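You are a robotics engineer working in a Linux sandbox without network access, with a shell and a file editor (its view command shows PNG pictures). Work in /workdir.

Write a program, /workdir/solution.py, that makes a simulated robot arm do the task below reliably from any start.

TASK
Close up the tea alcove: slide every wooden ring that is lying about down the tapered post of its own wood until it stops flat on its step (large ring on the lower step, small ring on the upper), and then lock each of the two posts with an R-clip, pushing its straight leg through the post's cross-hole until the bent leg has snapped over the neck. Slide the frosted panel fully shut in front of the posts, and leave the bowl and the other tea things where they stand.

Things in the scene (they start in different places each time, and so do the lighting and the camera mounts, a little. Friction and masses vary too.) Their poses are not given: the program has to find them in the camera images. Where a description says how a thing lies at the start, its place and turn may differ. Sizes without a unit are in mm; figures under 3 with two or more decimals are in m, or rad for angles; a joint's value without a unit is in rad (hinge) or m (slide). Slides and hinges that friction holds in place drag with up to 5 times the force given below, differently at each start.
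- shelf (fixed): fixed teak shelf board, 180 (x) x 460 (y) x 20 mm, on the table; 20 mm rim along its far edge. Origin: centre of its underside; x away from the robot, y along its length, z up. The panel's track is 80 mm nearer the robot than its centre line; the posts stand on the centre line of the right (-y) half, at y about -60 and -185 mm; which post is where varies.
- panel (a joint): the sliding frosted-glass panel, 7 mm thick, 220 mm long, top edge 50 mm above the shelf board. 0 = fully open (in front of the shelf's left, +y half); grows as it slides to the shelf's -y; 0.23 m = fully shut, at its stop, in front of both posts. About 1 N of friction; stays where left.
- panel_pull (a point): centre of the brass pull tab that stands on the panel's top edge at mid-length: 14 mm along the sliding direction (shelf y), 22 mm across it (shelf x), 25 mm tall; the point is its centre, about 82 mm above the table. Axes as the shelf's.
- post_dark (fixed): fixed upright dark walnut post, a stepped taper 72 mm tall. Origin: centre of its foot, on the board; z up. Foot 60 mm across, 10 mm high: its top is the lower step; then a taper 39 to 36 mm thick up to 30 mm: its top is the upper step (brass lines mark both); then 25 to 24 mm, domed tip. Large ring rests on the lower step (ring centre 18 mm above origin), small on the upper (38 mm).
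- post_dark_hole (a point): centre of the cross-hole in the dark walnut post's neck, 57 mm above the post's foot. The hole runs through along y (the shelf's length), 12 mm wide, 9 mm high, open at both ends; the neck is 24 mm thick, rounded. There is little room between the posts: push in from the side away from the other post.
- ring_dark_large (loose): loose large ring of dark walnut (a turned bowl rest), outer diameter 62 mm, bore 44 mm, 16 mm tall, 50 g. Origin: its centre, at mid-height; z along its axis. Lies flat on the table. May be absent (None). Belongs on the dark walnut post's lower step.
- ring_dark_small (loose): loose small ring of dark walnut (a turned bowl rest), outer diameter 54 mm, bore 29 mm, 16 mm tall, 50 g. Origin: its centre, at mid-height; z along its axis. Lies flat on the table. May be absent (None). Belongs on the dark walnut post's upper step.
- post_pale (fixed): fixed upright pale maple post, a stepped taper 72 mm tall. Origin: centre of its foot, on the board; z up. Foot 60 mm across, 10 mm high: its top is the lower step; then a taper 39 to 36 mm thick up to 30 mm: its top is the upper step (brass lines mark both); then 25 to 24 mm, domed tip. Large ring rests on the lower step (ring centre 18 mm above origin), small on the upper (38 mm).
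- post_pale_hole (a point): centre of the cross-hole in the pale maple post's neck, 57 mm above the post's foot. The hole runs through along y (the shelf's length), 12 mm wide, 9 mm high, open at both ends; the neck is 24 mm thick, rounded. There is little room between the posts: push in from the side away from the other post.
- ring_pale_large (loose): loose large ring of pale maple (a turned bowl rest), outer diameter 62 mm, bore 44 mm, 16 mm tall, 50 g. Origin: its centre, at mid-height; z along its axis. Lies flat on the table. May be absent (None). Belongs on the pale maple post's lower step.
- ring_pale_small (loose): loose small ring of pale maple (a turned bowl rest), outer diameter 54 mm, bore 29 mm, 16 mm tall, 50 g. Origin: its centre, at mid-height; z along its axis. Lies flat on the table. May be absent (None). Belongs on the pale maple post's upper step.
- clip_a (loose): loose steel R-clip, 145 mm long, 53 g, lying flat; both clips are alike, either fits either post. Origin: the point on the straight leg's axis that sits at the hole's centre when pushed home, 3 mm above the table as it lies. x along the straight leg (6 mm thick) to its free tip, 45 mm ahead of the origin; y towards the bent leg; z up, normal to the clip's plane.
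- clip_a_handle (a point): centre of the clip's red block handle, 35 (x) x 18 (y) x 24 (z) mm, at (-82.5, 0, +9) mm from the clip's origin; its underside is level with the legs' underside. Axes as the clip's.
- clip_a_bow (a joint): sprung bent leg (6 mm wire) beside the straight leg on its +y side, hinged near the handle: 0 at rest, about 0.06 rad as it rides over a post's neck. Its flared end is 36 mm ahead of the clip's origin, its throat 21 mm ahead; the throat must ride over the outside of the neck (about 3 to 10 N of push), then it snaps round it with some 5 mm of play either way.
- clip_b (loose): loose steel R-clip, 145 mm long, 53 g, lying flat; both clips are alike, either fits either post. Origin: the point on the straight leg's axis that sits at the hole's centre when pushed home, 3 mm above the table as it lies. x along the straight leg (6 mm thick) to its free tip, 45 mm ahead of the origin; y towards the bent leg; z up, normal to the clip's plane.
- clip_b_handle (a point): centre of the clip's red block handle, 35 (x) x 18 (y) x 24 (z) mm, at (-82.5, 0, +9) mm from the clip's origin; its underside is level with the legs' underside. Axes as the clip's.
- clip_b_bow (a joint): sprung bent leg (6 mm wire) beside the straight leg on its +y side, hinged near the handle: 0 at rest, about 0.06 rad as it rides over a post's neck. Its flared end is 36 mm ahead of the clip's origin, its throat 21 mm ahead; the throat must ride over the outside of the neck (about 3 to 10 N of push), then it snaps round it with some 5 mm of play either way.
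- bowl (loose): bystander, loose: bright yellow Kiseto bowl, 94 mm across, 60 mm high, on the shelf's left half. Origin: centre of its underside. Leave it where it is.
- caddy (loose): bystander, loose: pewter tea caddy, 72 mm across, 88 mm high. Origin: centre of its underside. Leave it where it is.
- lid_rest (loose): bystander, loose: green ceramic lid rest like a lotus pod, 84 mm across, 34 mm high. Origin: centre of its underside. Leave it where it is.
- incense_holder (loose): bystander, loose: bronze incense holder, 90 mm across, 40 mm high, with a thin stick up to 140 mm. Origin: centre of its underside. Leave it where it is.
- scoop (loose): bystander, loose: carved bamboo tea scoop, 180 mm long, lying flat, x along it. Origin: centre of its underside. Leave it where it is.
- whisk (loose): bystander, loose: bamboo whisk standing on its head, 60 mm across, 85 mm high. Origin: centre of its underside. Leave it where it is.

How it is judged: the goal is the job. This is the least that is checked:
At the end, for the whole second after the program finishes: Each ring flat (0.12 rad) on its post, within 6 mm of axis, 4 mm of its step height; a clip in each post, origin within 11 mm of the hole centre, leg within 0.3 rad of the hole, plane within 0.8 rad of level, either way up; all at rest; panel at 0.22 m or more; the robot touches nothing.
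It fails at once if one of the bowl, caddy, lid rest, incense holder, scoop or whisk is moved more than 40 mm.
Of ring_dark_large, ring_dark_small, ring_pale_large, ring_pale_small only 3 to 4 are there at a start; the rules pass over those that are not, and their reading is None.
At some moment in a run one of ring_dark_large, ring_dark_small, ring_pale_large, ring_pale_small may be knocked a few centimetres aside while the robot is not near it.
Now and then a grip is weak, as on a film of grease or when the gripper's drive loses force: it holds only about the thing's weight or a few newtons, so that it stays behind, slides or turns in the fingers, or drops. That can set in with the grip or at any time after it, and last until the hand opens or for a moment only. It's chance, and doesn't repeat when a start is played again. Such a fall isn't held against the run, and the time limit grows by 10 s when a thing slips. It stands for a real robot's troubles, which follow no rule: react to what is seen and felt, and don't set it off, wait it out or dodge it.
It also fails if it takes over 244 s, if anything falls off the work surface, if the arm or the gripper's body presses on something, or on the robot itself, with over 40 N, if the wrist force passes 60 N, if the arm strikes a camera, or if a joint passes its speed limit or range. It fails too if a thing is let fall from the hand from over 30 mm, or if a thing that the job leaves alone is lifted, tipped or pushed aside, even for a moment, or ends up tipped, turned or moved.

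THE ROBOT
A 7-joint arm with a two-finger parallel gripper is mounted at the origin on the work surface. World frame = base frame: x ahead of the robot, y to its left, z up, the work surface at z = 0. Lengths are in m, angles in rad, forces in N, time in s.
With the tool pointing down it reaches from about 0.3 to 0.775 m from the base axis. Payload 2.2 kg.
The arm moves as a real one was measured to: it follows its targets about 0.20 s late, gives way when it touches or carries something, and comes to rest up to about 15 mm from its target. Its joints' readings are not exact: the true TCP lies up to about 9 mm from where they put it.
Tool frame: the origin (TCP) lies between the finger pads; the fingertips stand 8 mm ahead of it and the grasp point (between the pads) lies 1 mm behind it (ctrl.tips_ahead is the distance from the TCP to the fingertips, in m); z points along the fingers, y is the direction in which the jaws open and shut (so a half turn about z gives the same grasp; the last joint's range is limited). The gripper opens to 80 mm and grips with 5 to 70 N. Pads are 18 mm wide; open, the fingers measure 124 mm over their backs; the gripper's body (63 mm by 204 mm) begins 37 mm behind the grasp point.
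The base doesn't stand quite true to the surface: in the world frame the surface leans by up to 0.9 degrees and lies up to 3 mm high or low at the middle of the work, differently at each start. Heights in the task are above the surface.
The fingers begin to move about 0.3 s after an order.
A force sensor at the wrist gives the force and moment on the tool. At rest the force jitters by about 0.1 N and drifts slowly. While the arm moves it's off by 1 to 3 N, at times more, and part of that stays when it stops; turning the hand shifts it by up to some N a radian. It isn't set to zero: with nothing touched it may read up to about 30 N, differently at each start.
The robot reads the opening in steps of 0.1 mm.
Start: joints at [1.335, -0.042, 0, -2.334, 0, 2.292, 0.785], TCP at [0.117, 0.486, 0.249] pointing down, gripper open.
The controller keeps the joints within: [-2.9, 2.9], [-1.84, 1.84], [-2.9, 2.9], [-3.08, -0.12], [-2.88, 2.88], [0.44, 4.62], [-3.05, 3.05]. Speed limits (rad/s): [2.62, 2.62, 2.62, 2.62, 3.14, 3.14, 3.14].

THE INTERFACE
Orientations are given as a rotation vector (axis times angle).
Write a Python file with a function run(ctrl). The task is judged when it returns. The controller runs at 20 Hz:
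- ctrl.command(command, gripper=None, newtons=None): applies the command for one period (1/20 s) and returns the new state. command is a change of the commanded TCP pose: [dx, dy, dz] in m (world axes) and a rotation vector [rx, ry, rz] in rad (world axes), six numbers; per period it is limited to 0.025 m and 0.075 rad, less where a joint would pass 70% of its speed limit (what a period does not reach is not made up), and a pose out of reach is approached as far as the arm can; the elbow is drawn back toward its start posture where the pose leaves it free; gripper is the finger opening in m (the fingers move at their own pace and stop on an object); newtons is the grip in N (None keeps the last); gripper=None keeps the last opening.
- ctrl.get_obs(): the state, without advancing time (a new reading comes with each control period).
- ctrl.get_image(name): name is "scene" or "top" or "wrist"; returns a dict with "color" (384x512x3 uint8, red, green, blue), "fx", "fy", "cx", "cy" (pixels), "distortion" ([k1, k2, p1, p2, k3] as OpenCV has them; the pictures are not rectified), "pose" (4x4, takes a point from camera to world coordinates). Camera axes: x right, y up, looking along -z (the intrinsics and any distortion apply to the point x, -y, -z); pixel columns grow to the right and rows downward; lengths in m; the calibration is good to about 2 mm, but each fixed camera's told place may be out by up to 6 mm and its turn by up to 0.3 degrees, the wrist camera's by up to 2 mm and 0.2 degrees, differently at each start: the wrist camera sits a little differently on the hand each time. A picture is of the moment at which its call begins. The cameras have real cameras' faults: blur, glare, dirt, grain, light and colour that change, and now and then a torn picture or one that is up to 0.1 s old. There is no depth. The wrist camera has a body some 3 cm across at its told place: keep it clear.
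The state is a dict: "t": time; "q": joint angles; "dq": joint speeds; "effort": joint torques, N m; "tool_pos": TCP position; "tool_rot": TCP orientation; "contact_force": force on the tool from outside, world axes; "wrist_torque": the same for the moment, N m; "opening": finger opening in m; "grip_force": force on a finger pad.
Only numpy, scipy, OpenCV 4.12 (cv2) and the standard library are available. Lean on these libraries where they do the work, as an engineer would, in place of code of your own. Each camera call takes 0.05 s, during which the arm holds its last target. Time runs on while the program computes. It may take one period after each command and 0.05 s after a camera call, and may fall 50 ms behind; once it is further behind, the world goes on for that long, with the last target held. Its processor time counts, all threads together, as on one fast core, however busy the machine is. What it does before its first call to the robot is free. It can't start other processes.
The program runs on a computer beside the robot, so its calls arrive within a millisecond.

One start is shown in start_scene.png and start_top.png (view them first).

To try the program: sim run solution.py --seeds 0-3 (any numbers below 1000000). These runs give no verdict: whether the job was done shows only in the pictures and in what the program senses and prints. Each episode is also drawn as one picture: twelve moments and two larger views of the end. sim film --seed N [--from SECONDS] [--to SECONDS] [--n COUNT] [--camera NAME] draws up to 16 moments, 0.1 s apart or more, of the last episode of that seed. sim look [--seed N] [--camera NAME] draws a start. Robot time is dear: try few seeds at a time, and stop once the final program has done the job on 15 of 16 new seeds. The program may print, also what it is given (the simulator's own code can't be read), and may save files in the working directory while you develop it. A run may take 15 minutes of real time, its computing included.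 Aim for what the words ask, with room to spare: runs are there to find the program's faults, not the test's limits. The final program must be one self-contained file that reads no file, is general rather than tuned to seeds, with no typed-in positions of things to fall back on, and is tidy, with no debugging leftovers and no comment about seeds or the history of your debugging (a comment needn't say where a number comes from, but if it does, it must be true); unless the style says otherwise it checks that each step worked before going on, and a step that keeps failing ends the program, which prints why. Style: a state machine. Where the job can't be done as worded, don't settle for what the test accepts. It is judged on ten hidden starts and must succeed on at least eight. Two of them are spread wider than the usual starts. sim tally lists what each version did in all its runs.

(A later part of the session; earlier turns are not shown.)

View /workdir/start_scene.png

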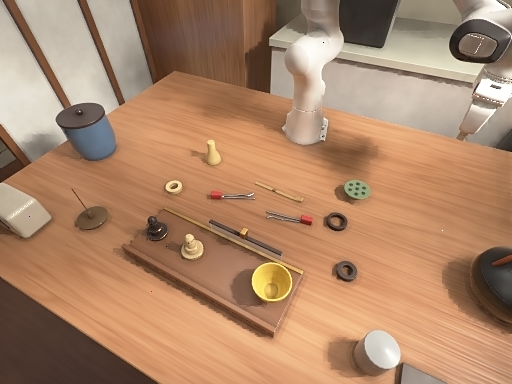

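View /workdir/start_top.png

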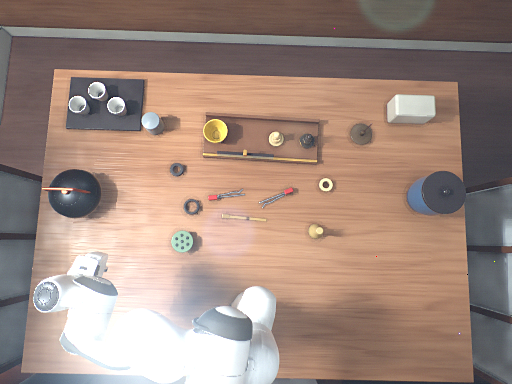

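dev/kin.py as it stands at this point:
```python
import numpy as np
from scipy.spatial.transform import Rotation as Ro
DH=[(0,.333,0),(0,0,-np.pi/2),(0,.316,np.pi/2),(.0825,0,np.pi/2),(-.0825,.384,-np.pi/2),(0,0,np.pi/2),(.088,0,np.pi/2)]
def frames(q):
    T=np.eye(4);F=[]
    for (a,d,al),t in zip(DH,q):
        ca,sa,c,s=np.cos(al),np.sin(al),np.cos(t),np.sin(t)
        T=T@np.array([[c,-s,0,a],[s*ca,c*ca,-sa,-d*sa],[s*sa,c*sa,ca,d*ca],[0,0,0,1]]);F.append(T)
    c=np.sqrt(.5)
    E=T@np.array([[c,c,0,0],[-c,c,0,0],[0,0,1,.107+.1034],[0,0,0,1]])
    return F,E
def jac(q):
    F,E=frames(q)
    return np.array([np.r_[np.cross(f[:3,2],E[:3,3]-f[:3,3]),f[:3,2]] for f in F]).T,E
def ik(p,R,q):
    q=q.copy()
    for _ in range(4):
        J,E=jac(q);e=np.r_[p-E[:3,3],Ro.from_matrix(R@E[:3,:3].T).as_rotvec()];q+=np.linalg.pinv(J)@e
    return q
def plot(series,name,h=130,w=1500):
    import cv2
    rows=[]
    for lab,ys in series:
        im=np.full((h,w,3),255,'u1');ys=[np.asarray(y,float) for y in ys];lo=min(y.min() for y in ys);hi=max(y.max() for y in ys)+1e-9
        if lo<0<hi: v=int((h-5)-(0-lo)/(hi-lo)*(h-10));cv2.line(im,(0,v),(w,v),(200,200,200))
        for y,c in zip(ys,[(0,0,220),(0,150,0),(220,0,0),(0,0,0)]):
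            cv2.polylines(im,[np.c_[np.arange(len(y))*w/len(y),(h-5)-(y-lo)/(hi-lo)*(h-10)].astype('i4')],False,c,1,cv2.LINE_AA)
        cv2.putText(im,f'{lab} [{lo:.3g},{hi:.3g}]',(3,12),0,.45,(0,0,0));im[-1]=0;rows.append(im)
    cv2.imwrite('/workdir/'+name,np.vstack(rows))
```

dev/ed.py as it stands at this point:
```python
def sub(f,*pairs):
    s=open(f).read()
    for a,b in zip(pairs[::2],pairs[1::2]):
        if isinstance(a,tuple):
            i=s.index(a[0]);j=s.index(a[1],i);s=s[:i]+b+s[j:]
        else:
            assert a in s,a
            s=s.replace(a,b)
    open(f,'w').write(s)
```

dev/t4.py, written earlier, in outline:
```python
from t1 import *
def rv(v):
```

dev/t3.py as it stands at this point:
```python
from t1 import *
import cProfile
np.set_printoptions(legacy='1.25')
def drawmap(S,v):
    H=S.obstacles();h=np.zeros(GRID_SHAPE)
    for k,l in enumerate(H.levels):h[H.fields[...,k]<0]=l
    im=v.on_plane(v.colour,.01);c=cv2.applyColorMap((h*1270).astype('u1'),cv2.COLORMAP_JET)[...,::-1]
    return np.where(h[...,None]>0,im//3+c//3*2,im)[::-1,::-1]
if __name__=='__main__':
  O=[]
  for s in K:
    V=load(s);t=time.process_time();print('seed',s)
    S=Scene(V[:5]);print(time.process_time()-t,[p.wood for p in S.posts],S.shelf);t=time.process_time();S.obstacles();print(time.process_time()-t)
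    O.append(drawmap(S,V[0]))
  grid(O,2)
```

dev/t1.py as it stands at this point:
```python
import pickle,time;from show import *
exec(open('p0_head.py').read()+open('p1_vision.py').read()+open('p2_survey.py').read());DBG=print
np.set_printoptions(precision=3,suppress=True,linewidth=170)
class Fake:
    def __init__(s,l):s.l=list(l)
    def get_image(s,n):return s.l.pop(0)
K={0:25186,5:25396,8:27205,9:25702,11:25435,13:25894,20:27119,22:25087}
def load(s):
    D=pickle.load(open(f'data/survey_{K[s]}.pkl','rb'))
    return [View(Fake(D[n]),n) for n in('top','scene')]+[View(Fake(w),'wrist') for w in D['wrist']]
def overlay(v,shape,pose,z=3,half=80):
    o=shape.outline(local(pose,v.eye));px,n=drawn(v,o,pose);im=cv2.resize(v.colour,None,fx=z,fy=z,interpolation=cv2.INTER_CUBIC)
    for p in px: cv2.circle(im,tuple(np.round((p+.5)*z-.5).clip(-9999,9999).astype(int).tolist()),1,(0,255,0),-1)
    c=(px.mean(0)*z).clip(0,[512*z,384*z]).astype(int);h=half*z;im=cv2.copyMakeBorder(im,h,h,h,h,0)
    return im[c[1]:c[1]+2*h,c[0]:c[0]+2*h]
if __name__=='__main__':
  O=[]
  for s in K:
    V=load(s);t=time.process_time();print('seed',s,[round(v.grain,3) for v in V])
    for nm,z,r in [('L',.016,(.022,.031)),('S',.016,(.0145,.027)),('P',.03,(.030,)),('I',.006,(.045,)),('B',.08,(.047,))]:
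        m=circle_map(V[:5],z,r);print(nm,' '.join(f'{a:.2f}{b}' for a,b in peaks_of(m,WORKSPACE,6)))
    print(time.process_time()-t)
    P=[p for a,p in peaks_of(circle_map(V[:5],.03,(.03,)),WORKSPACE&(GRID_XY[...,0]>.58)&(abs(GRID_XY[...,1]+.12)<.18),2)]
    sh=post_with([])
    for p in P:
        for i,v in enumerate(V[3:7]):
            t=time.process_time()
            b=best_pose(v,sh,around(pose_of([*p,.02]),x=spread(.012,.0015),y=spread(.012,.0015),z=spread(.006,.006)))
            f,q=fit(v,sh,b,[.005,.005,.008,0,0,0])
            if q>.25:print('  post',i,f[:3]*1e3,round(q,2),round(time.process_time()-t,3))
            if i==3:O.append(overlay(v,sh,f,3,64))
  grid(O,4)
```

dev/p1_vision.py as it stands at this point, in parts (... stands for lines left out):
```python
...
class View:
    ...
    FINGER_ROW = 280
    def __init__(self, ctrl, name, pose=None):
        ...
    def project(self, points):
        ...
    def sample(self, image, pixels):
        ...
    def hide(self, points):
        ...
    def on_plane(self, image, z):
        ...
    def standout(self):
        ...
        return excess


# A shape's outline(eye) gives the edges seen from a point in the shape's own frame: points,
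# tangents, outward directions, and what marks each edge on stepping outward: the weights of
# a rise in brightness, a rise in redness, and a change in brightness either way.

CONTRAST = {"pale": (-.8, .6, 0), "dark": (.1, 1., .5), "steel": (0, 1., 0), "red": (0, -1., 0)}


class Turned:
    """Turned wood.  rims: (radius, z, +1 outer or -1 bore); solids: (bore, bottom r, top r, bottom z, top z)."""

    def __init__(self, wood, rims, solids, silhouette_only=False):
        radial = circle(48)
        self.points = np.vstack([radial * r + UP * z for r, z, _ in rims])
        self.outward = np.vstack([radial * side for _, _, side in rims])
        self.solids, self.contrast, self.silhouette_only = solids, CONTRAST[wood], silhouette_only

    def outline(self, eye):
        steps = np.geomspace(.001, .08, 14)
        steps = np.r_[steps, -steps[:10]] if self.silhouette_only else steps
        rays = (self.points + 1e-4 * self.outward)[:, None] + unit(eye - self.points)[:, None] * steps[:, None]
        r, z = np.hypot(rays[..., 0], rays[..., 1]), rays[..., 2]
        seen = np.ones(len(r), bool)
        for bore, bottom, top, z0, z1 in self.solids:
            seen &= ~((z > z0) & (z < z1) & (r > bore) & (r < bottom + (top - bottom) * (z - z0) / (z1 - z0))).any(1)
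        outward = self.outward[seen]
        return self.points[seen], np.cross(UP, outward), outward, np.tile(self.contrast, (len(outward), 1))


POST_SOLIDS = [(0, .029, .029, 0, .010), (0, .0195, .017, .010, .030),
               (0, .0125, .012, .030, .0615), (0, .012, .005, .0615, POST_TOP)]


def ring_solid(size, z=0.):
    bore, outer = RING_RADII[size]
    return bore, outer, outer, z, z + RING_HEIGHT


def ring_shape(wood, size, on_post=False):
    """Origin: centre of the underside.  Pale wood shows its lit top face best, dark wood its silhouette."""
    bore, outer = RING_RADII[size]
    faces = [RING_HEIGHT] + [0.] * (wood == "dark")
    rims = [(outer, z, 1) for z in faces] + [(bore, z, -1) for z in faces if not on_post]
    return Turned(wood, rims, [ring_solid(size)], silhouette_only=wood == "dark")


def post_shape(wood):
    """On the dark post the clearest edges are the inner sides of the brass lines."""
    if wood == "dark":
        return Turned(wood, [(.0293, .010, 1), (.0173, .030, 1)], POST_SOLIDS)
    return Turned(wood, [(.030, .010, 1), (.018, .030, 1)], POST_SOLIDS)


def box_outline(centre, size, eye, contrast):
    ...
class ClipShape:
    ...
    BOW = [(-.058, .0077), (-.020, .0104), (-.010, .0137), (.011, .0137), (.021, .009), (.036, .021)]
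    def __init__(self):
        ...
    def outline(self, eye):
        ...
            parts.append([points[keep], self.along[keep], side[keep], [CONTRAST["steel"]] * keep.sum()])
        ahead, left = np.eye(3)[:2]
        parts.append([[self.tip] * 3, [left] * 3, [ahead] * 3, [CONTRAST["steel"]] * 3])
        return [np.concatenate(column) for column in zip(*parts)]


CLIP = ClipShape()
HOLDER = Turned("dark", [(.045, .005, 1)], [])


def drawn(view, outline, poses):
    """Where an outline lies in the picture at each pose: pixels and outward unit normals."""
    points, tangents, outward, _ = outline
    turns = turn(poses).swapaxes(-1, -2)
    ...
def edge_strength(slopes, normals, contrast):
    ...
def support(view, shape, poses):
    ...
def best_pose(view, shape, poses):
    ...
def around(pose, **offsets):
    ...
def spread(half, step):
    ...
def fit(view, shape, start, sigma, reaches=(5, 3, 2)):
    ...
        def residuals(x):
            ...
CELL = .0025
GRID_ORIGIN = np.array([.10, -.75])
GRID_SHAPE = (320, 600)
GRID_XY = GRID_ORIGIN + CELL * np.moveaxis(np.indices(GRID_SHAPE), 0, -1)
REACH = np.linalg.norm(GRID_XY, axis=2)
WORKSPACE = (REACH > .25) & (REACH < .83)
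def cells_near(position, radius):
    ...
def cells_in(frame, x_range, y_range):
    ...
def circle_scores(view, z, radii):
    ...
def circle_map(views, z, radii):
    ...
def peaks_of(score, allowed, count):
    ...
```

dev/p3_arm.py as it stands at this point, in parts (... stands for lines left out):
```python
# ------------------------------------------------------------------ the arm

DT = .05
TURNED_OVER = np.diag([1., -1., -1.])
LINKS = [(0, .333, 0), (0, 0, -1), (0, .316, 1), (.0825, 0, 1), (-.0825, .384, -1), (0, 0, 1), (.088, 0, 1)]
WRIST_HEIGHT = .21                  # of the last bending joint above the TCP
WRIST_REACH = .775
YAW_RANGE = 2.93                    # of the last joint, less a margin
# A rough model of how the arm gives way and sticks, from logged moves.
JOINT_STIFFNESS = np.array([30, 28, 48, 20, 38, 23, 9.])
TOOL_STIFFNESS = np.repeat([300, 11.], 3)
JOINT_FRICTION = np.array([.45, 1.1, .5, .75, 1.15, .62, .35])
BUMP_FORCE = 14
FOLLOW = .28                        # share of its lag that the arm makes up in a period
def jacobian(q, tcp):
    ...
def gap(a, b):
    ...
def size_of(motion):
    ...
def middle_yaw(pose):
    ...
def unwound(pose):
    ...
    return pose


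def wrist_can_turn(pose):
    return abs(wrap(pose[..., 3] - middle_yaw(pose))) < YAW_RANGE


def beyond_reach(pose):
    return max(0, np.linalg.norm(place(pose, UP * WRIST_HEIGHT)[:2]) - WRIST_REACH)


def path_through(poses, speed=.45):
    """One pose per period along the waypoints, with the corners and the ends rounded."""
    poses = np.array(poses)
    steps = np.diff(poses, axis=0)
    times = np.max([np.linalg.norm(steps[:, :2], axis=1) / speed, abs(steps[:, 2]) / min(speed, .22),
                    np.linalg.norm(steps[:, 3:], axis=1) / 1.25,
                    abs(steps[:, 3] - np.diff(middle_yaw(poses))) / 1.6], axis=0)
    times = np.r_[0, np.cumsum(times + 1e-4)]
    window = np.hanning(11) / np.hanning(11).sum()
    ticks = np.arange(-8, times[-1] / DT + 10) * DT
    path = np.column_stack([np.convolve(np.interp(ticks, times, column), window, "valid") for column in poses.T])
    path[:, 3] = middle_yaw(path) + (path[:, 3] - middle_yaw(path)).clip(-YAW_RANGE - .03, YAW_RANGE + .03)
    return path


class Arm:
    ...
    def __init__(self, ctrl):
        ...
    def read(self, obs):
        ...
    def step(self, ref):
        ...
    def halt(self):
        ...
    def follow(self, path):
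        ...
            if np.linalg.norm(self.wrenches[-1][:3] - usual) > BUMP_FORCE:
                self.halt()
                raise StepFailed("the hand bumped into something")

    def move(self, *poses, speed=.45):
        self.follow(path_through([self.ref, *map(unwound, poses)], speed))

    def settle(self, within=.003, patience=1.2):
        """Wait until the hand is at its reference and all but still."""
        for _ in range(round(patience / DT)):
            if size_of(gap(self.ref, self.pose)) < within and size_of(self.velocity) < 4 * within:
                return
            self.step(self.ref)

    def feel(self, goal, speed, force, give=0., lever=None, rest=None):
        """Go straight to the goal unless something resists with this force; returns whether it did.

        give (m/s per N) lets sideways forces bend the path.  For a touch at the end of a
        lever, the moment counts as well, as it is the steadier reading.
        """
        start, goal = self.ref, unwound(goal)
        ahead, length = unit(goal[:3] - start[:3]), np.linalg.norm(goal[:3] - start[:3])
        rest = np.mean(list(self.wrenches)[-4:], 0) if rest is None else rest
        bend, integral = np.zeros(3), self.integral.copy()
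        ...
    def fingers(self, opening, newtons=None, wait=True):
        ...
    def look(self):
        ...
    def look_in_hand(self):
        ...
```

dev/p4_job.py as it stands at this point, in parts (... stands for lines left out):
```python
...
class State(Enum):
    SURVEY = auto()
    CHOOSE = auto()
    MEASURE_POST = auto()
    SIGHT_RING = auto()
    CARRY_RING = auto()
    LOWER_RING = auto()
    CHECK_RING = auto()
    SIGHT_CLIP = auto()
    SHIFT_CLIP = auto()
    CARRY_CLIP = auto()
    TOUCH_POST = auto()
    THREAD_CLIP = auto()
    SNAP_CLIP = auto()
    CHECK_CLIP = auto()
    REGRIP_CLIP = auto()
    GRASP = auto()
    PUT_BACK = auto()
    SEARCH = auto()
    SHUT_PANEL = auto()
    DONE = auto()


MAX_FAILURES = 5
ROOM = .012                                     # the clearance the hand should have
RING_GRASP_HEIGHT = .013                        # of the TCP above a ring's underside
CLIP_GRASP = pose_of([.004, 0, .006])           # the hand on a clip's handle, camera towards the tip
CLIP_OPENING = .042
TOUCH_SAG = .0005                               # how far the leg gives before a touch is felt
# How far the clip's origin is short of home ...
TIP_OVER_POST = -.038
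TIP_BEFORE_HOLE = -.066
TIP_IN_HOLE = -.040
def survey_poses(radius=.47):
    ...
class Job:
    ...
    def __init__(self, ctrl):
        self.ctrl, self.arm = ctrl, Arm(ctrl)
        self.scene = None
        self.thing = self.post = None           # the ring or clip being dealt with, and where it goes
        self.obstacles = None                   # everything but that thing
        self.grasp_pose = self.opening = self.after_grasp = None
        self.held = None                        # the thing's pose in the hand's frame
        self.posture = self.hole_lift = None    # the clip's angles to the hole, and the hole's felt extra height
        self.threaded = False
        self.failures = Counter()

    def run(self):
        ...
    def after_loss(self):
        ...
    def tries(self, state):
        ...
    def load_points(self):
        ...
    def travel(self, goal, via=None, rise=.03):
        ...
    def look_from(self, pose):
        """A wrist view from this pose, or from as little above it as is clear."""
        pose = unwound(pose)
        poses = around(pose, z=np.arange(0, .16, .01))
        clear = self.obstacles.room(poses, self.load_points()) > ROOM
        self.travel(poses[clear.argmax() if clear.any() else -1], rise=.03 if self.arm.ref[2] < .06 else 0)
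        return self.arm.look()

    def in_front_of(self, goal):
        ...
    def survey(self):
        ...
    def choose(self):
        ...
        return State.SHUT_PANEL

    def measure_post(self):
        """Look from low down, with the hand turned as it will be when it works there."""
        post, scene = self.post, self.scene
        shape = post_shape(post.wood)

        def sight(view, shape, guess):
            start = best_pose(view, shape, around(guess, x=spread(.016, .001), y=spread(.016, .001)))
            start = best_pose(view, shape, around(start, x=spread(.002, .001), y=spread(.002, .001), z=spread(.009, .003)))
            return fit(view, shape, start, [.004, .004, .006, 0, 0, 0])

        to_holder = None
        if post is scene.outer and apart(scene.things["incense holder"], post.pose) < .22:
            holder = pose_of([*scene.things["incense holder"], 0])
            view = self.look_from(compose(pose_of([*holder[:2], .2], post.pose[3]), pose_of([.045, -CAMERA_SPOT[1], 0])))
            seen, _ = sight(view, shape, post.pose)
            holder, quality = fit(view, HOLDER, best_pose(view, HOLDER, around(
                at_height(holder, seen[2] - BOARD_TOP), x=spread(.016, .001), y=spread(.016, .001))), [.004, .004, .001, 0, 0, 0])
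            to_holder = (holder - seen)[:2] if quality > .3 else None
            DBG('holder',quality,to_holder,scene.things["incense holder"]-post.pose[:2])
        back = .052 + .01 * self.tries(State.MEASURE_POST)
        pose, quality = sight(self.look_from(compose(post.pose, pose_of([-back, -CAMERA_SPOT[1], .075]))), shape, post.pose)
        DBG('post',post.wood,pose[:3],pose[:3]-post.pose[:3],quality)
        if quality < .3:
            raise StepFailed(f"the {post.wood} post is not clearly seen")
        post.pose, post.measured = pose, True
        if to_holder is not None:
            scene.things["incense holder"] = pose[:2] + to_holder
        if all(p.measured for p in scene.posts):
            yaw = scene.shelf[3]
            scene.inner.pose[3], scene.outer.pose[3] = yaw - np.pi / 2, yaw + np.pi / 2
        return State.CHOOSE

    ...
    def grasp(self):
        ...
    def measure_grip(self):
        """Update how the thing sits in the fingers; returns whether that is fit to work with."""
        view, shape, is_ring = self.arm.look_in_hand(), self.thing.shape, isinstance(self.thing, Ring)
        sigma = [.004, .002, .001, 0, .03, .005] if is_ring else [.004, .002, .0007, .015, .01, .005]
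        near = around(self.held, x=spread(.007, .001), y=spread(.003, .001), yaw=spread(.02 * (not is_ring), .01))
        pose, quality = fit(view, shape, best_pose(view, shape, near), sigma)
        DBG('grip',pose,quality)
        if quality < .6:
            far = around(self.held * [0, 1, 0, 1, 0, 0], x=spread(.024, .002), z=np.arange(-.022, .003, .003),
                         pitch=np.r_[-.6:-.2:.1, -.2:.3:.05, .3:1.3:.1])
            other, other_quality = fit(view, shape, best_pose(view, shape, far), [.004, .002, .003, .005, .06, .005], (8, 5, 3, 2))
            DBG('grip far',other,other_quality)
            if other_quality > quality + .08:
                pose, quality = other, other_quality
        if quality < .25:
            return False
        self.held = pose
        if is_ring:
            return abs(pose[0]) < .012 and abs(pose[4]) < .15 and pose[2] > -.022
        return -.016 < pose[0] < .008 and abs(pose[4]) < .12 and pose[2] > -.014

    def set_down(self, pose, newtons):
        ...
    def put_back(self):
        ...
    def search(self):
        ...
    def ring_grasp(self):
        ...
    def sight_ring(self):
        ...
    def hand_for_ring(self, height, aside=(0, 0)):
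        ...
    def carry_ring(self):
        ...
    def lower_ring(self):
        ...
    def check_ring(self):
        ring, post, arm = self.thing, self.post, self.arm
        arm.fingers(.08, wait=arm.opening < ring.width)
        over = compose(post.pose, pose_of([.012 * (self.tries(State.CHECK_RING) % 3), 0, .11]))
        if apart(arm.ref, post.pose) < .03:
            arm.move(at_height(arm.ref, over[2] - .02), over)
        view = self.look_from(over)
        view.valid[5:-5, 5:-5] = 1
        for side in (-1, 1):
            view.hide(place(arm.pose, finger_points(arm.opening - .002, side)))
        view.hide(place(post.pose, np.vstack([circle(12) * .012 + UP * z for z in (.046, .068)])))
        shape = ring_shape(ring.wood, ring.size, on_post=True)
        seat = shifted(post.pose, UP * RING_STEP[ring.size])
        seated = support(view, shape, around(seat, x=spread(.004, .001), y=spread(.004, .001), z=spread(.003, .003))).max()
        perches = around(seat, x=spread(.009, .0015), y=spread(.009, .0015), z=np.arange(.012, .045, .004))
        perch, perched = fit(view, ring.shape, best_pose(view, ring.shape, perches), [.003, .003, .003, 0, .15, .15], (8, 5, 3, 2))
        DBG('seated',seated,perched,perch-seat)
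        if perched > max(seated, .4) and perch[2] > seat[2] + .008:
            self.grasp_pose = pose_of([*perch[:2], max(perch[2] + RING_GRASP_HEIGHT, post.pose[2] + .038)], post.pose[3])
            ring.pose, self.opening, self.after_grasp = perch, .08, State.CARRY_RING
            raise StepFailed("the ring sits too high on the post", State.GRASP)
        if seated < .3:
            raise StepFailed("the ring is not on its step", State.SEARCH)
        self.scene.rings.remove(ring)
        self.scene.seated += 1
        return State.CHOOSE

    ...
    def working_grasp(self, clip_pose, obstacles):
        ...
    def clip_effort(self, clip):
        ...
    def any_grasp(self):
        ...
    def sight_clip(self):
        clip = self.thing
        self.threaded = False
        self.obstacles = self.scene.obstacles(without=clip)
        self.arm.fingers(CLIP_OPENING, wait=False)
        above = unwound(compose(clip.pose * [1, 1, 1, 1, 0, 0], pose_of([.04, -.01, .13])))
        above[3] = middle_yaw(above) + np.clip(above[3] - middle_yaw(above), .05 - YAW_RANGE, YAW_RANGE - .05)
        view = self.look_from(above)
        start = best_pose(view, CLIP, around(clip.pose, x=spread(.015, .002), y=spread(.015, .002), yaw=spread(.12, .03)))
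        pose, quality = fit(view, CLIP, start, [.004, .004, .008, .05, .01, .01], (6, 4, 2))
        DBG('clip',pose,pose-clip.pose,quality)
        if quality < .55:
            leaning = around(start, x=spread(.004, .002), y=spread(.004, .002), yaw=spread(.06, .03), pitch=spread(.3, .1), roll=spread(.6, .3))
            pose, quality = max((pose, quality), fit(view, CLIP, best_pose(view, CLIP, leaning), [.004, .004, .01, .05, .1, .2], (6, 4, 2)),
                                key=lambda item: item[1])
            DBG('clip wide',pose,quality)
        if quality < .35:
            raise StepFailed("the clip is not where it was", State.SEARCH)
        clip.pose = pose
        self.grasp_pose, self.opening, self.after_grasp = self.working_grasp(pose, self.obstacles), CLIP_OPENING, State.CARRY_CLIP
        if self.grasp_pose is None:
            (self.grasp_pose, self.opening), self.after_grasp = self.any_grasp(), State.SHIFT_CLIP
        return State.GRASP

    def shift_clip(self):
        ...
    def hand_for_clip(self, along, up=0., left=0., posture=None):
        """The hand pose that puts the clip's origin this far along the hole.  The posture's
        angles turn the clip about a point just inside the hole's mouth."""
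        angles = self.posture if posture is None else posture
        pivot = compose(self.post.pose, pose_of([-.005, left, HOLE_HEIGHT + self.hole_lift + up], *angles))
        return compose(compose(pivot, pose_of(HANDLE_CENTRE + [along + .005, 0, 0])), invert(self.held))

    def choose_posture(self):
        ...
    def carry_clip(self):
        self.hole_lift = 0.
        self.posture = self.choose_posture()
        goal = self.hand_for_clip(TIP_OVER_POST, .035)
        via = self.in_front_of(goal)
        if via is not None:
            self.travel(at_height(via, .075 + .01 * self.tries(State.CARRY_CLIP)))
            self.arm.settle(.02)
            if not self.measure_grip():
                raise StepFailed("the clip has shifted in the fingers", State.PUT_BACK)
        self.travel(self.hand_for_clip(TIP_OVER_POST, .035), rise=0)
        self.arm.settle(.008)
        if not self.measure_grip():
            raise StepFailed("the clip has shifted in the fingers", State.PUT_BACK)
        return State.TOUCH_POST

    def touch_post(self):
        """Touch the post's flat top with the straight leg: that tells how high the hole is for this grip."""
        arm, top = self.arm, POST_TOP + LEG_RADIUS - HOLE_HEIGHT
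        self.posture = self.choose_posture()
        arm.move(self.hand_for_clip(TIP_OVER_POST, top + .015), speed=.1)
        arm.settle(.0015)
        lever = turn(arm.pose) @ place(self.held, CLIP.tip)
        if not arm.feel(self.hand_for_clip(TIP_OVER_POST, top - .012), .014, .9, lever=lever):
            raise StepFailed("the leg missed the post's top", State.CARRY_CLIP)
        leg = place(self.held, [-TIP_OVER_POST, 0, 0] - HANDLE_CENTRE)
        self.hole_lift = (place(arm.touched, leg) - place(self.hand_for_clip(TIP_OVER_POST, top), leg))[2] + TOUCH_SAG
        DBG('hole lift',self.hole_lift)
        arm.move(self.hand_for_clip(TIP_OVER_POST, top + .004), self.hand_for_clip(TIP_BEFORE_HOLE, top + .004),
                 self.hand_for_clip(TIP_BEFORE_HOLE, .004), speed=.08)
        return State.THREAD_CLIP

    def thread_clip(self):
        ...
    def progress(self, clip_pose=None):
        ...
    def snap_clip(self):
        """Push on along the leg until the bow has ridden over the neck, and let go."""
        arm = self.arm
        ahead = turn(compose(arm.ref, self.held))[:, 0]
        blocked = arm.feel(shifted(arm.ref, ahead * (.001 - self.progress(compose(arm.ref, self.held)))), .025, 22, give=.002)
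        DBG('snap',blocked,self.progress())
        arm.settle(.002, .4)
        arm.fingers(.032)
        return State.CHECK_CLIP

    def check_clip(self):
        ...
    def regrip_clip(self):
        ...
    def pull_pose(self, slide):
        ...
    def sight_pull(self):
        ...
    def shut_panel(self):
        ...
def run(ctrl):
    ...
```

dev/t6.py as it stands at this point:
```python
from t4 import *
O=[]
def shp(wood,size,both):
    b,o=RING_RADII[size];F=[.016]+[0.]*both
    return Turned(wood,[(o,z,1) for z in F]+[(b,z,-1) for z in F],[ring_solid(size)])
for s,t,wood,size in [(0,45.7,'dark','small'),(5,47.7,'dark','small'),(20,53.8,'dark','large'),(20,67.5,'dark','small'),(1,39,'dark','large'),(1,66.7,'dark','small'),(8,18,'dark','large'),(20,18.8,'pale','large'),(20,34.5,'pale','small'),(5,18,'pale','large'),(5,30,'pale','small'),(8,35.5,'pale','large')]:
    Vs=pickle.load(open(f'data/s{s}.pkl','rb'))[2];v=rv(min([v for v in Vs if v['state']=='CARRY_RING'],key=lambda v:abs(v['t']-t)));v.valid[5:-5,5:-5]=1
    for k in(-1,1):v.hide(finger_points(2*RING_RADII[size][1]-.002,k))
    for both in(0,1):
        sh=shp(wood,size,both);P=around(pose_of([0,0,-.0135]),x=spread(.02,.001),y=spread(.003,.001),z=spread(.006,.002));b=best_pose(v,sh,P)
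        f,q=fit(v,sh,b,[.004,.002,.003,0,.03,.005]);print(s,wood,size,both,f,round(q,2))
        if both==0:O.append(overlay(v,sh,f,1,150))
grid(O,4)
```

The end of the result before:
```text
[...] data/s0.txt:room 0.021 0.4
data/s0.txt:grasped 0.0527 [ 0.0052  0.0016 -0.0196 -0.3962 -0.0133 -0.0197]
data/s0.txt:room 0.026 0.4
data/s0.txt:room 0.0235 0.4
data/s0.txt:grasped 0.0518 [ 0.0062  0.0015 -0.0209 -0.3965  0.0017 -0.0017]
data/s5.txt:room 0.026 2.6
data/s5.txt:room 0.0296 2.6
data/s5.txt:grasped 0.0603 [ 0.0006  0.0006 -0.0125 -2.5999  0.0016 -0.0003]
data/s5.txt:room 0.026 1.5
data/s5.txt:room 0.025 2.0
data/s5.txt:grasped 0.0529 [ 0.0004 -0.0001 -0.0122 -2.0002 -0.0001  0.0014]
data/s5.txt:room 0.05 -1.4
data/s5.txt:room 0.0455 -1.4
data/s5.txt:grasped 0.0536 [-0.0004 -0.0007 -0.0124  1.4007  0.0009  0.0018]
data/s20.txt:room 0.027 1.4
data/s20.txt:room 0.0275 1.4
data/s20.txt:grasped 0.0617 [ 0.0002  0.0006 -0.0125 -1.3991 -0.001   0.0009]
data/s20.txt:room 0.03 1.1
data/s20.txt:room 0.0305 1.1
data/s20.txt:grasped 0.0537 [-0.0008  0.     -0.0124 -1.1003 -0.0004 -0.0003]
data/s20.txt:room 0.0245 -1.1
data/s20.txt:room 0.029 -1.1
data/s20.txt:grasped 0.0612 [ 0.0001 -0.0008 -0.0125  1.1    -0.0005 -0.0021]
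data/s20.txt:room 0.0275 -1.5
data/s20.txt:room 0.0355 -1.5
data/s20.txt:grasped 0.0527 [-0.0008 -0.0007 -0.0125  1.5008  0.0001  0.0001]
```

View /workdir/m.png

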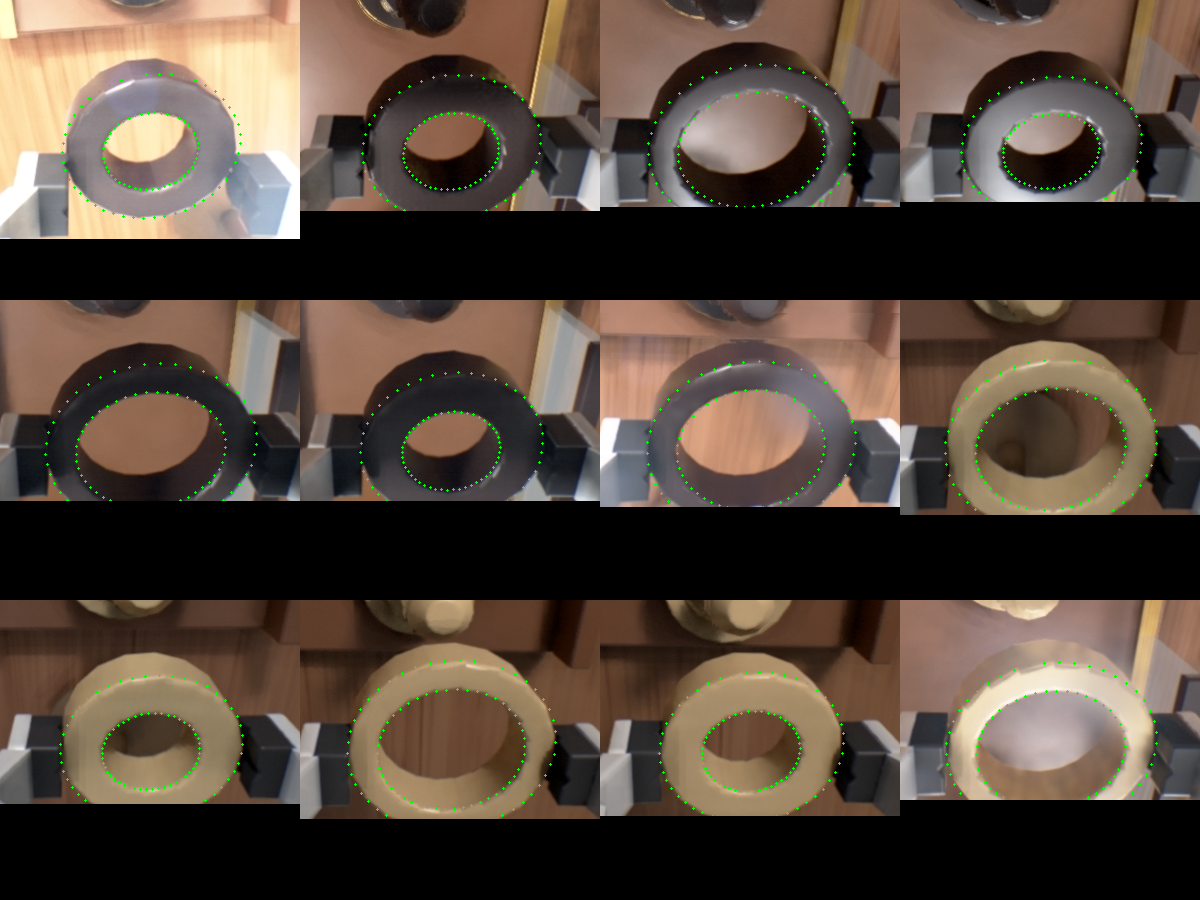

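```bash
cd /workdir/dev; cat > tr.py <<'E'
import pickle,sys;from kin import *
F,L,V=pickle.load(open(f'/workdir/dev/data/s{sys.argv[1]}.pkl','rb'));L=[l for l in L if float(sys.argv[2])<=l[0]<=float(sys.argv[3])]
A=lambda k:np.array([l[k] for l in L]);st=[l[1] for l in L]
print([(round(l[0],1),l[1]) for i,l in enumerate(L) if i==0 or st[i-1]!=st[i]])
e=A(4)-A(3);W=A(5)-A(5)[0]
plot([('state',[np.cumsum([0]+[a!=b for a,b in zip(st,st[1:])])]),('z',[A(2)[:,2],A(3)[:,2]]),('y',[A(2)[:,1],A(3)[:,1]]),('err',(e[:,:3]*1e3).T.clip(-10,10)),('rerr',(e[:,3:]*1e3).T.clip(-50,50)),('I',A(9)[:,:3].T*1e3),('F',W[:,:3].T),('M',W[:,3:].T),('open',[A(6)]),('q',A(8)[:,[2,3,4]].T)],'m.png',115)
E
python3 tr.py 0 12.5 32
```

View /workdir/m.png

```text
[(12.7, 'SIGHT_RING'), (16.1, 'GRASP'), (22.4, 'SIGHT_RING'), (26.8, 'GRASP'), (31.5, 'CARRY_RING'), (31.9, 'SEARCH')]
```

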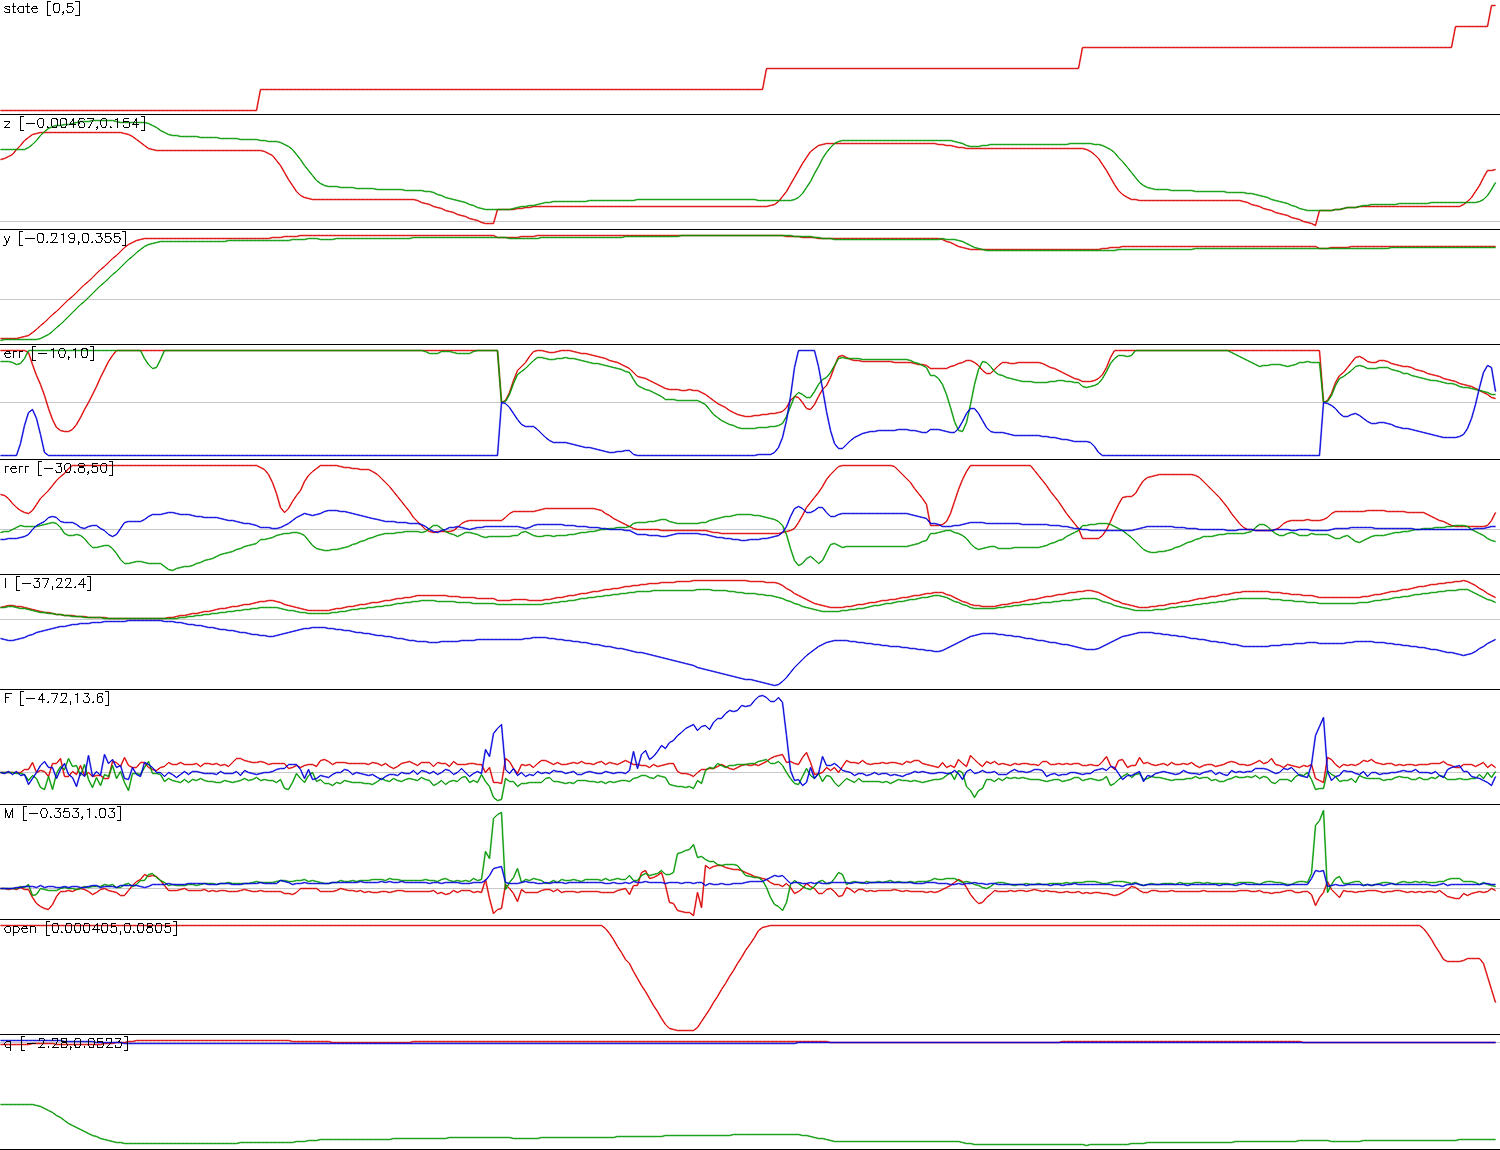

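```bash
cd /workdir/dev; python3 - <<'E'
from ed import sub
sub('p1_vision.py','"steel": (0, 1., 0)','"brass line": (.7, .7, 0),\n            "steel": (0, 1., 0)',
('def ring_solid','def post_shape'),'''def ring_shape(wood, size):
    """The two rims of a ring's top face.  Origin: the centre of its underside."""
    bore, outer = RING_RADII[size]
    return Turned(wood, [(outer, RING_HEIGHT, 1), (bore, RING_HEIGHT, -1)])


''',"return Turned(wood, [(.0293","return Turned(\"brass line\", [(.0293",
"def __init__(self, wood, rims, solids, silhouette_only=False):","def __init__(self, contrast, rims, solids=()):",
"self.solids, self.contrast, self.silhouette_only = solids, CONTRAST[wood], silhouette_only","self.solids, self.contrast = solids, CONTRAST[contrast]",
"        steps = np.r_[steps, -steps[:10]] if self.silhouette_only else steps\n","",
"(self.points + 1e-4 * self.outward)[:, None]","self.points[:, None]",
"for bore, bottom, top, z0, z1 in","for bottom, top, z0, z1 in","(r > bore) & ","",
('POST_SOLIDS =','\n\n\ndef ring_shape'),"POST_SOLIDS = [(.0195, .017, .010, .030), (.0125, .012, .030, .0615), (.012, .005, .0615, POST_TOP)]",
'"""Turned wood.  rims: (radius, z, +1 outer or -1 bore); solids: (bore, bottom r, top r, bottom z, top z)."""','"""Rims (radius, z, 1 if outer or -1 if a bore), hidden in part by cones (bottom r, top r, bottom z, top z)."""',
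'[(.045, .005, 1)], [])','[(.045, .005, 1)])')
sub('p3_arm.py',('WRIST_HEIGHT =','YAW_RANGE'),'''SHOULDER_HEIGHT = .333
WRIST_OFFSET = (.088, .21)          # the wrist joint lies this far inside and above the TCP
ARM_LENGTH = .695                   # from shoulder to wrist joint, short of fully stretched
''',('def beyond_reach','def path_through'),'''def beyond_reach(pose):
    wrist = place(pose, UP * WRIST_OFFSET[1])
    return max(0, np.hypot(np.linalg.norm(wrist[:2]) - WRIST_OFFSET[0], wrist[2] - SHOULDER_HEIGHT) - ARM_LENGTH)


def attainable(pose):
    """The pose, drawn in and turned back as far as the arm needs."""
    pose = unwound(shifted(pose, -1.1 * beyond_reach(pose) * unit(pose[:3] * [1, 1, 0])))
    pose[3] = middle_yaw(pose) + np.clip(pose[3] - middle_yaw(pose), -YAW_RANGE, YAW_RANGE)
    return pose


''',('    def settle(','    def feel('),'''    def settle(self, within=.003, patience=1.2):
        """Wait, clear of everything, until the hand is at its reference and all but still."""
        for tick in range(round(3 * patience / DT)):
            error = size_of(gap(self.ref, self.pose))
            if (error < within and size_of(self.velocity) < 4 * within) or (tick * DT > patience and error < 2 * within):
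                break
            self.step(self.ref)
        # A large integral stands for commands that the controller has cut short: keep it from fading.
        lost = self.integral - np.r_[limit(self.integral[:3], .008), limit(self.integral[3:], .05)]
        self.integral, self.offset = self.integral - lost, self.offset - lost

''')
sub('p4_job.py',"RING_GRASP_HEIGHT = .013 ","RING_GRASP_HEIGHT = .012 ",
'''        pose = unwound(pose)
        poses = around(pose, z=np.arange(0, .16, .01))
''','''        poses = np.array([attainable(raised) for raised in around(pose, z=np.arange(0, .16, .01))])
''',
('        to_holder = None\n','        back = .052'),'''        to_holder, holder = None, pose_of([*scene.things["incense holder"], 0])
        behind, aside, _ = local(post.pose, holder[:3])
        if -.21 < behind < 0 and abs(aside) < .14:
            view = self.look_from(compose(post.pose, pose_of([-.055, -CAMERA_SPOT[1], .2], pitch=.1)))
            seen, post_quality = sight(view, shape, post.pose)
            holder, quality = sight(view, HOLDER, at_height(holder, seen[2] - BOARD_TOP), depth=.0005)
            to_holder = (holder - seen)[:2] if min(quality, post_quality) > .35 else None
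            DBG('holder',post_quality,quality,to_holder,scene.things["incense holder"]-post.pose[:2])
''',"def sight(view, shape, guess):","def sight(view, shape, guess, depth=.006):","z=spread(.009, .003)))","z=spread(1.5 * depth, .003)))","[.004, .004, .006, 0, 0, 0])","[.004, .004, depth, 0, 0, 0])",
"[.004, .002, .001, 0, .03, .005]","[.004, .002, .002, 0, .03, .005]",
"near = around(self.held, x=spread(.007, .001), y=spread(.003, .001), yaw=spread(.02 * (not is_ring), .01))","near = around(self.held, x=spread(.008, .001), y=spread(.003, .001),\n                      **(dict(z=spread(.004, .002)) if is_ring else dict(yaw=spread(.02, .01))))",
"z=np.arange(-.022, .003, .003),","z=self.held[2] + np.arange(-.012, .005, .003),",
"        shape = ring_shape(ring.wood, ring.size, on_post=True)\n","","seated = support(view, shape,","seated = support(view, ring.shape,",
('        above = unwound(compose(clip.pose','        start = best_pose(view, CLIP, around(clip.pose'),'''        view = self.look_from(compose(clip.pose * [1, 1, 1, 1, 0, 0], pose_of([.04, -.01, .13])))
''',"        arm.settle(.002, .4)\n","",
"self.posture = self.hole_lift = None    # the clip's angles to the hole, and the hole's felt extra height","self.posture = None                     # the clip's angles to the hole\n        self.hole = None                        # the hole's pose, corrected by touch for the present grip",
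"pivot = compose(self.post.pose, pose_of([-.005, left, HOLE_HEIGHT + self.hole_lift + up], *angles))","pivot = compose(self.hole, pose_of([-.005, left, up], *angles))",
"        self.hole_lift = 0.\n","        self.hole = shifted(self.post.pose, UP * HOLE_HEIGHT)\n",
"TIP_OVER_POST, .035)","TIP_OVER_POST, .04)","top + .015), speed=.1)","top + .017), speed=.1)","top - .012), .014, .9","top - .016), .015, .9",
("        self.hole_lift = (place","        arm.move(self.hand_for_clip(TIP_OVER_POST, top + .004)"),'''        lift = (place(arm.touched, leg) - place(self.hand_for_clip(TIP_OVER_POST, top), leg))[2] + TOUCH_SAG
        # The post's height is known to a few mm; any more than that is the clip's slope.
        self.hole = self.hole + pose_of(UP * lift, pitch=-(lift - np.clip(lift, -.002, .002)) / leg[0])
        DBG('hole lift',lift)
''',
)
E
cat > t7.py <<'E'
from t4 import *
import re
for s in(1,20,8,5,0):
    F,L,Vs=pickle.load(open(f'data/s{s}.pkl','rb'));txt=open(f'data/s{s}.txt').read()
    R=re.findall(r'^ring (dark|pale) (large|small) \[(.*?)\]',txt,re.M)
    for (w,z,p),v in zip(R,[v for v in Vs if v['state']=='SIGHT_RING']):
        p=np.array(p.split(),float);v=rv(v);out=[]
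        for ww,zz in((w,z),(w,'large' if z=='small' else 'small')):
            sh=ring_shape(ww,zz);b=best_pose(v,sh,around(pose_of([*p[:2],0]),x=spread(.01,.001),y=spread(.01,.001)));f,q=fit(v,sh,b,[.004,.004,.008,0,0,0],(6,4,2));out+=[f[:3]-p,round(q,2)]
        print(s,w,z,*out)
E
python3 t7.py; python3 t3.py | grep rings | cut -c1-330
```

```text
1 pale small [ 0.     -0.0001 -0.0002] 0.92 [ 0.0012 -0.0046 -0.0148] 0.29
1 dark large [ 0.0006  0.0009 -0.0009] 0.87 [-0.0054 -0.0055 -0.0002] 0.36
1 dark large [0.0008 0.0007 0.0007] 0.89 [-0.0046 -0.0066  0.0021] 0.39
1 dark small [ 0.     -0.0088  0.0005] 0.08 [-0.0073 -0.0018  0.0006] 0.07
1 dark small [ 0.0078  0.0004 -0.0014] 0.9 [-0.002  -0.0023  0.005 ] 0.3
1 dark small [0.0021 0.0002 0.0019] 0.84 [-0.0015  0.0068  0.003 ] 0.24
20 pale large [-0. -0. -0.] 0.94 [ 0.001  -0.0102 -0.0059] 0.16
20 pale small [ 0. -0. -0.] 0.95 [ 0.004  -0.0069  0.003 ] 0.14
20 dark large [-0.0003  0.0004 -0.0004] 0.91 [-0.0041  0.0075 -0.0004] 0.3
20 dark small [ 0.0003 -0.0006  0.0013] 0.94 [ 0.0012  0.0008 -0.0096] 0.37
8 dark large [-0.0001  0.      0.0007] 0.91 [-0.0012  0.0047  0.0071] 0.58
8 pale large [-0.  0. -0.] 0.96 [ 0.0021 -0.0069  0.0207] 0.52
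8 pale small [-0.     -0.0002  0.0001] 0.06 [-0.0068  0.0016  0.0031] 0.06
8 pale small [-0.0005  0.0003 -0.0004] 0.93 [ 0.0065 -0.0016 -0.0017] 0.11
5 pale large [-0.      0.     -0.0001] 0.93 [ 0.0104 -0.0015 -0.006 ] 0.19
5 pale small [-0.  0.  0.] 0.93 [0.01   0.0047 0.008 ] 0.12
5 dark small [ 0.0002 -0.0005  0.002 ] 0.83 [ 0.0025 -0.0104  0.0075] 0.28
0 dark small [-0.      0.0001  0.001 ] 0.87 [ 0.0013 -0.0001 -0.0101] 0.31
0 dark small [ 0.0025 -0.0031 -0.0085] 0.14 [ 0.0013  0.0022 -0.0082] 0.1
0 dark small [-0.0001  0.0004  0.0018] 0.89 [-0.     -0.0018 -0.0116] 0.32
0 dark small [ 0.0002 -0.0001  0.0009] 0.88 [ 0.0009 -0.0006 -0.0109] 0.32
rings [(('pale', 'small'), 0.72), (('pale', 'large'), 0.77), (('dark', 'small'), 0.7), (('dark', 'large'), 0.13)] [[0.26, 0.52, 0.41, 0.72], [0.7, 0.46, 0.77, 0.42], [0.41, 0.7, 0.12, 0.36], [0.13, 0.07, 0.26, 0.26], [0.12, 0.09, 0.28, 0.24], [0.2, 0.27, 0.06, 0.05]]
rings [(('pale', 'large'), 0.83), (('pale', 'small'), 0.81), (('dark', 'small'), 0.75), (('dark', 'large'), 0.41)] [[0.66, 0.57, 0.83, 0.44], [0.38, 0.57, 0.37, 0.81], [0.51, 0.75, 0.19, 0.3], [0.41, 0.46, 0.03, 0.08], [0.24, 0.11, 0.28, 0.3], [0.23, 0.17, 0.31, 0.24]]
rings [(('pale', 'large'), 0.89), (('pale', 'small'), 0.89), (('dark', 'large'), 0.81), (('dark', 'small'), 0.14)] [[0.65, 0.4, 0.89, 0.49], [0.34, 0.64, 0.38, 0.89], [0.81, 0.56, 0.38, 0.13], [0.21, 0.14, 0.32, 0.26], [0.19, 0.08, 0.24, 0.27], [0.32, 0.35, 0.14, 0.08]]
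rings [(('pale', 'large'), 0.67), (('pale', 'small'), 0.77), (('dark', 'small'), 0.7), (('dark', 'large'), 0.66)] [[0.63, 0.5, 0.67, 0.23], [0.37, 0.55, 0.37, 0.77], [0.49, 0.7, 0.15, 0.34], [0.66, 0.52, 0.28, 0.06], [0.1, 0.05, 0.22, 0.22], [0.26, 0.31, 0.09, 0.03]]
rings [(('pale', 'small'), 0.82), (('dark', 'large'), 0.78), (('dark', 'small'), 0.66), (('pale', 'large'), 0.23)] [[0.31, 0.61, 0.4, 0.82], [0.78, 0.55, 0.32, 0.07], [0.52, 0.66, 0.21, 0.22], [0.18, 0.1, 0.23, 0.26], [0.27, 0.22, 0.28, 0.23], [0.25, 0.28, 0.06, -0.02]]
rings [(('dark', 'large'), 0.76), (('pale', 'small'), 0.78), (('dark', 'small'), 0.66), (('pale', 'large'), 0.22)] [[0.76, 0.55, 0.38, 0.14], [0.31, 0.55, 0.37, 0.78], [0.47, 0.66, 0.14, 0.25], [0.16, 0.05, 0.22, 0.24], [0.34, 0.19, 0.28, 0.23], [0.24, 0.32, 0.03, 0.06]]
rings [(('pale', 'large'), 0.91), (('dark', 'small'), 0.85), (('pale', 'small'), 0.85), (('dark', 'large'), 0.77)] [[0.66, 0.4, 0.91, 0.51], [0.54, 0.85, 0.21, 0.48], [0.41, 0.62, 0.38, 0.85], [0.77, 0.52, 0.39, 0.14], [0.29, 0.11, 0.25, 0.28], [0.17, 0.13, 0.31, 0.26]]
rings [(('pale', 'small'), 0.88), (('dark', 'large'), 0.78), (('dark', 'small'), 0.69), (('pale', 'large'), 0.3)] [[0.39, 0.64, 0.46, 0.88], [0.78, 0.5, 0.29, 0.02], [0.57, 0.69, 0.25, 0.27], [0.3, 0.17, 0.3, 0.28], [0.36, 0.34, 0.07, 0.02], [0.12, 0.07, 0.22, 0.26]]
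```

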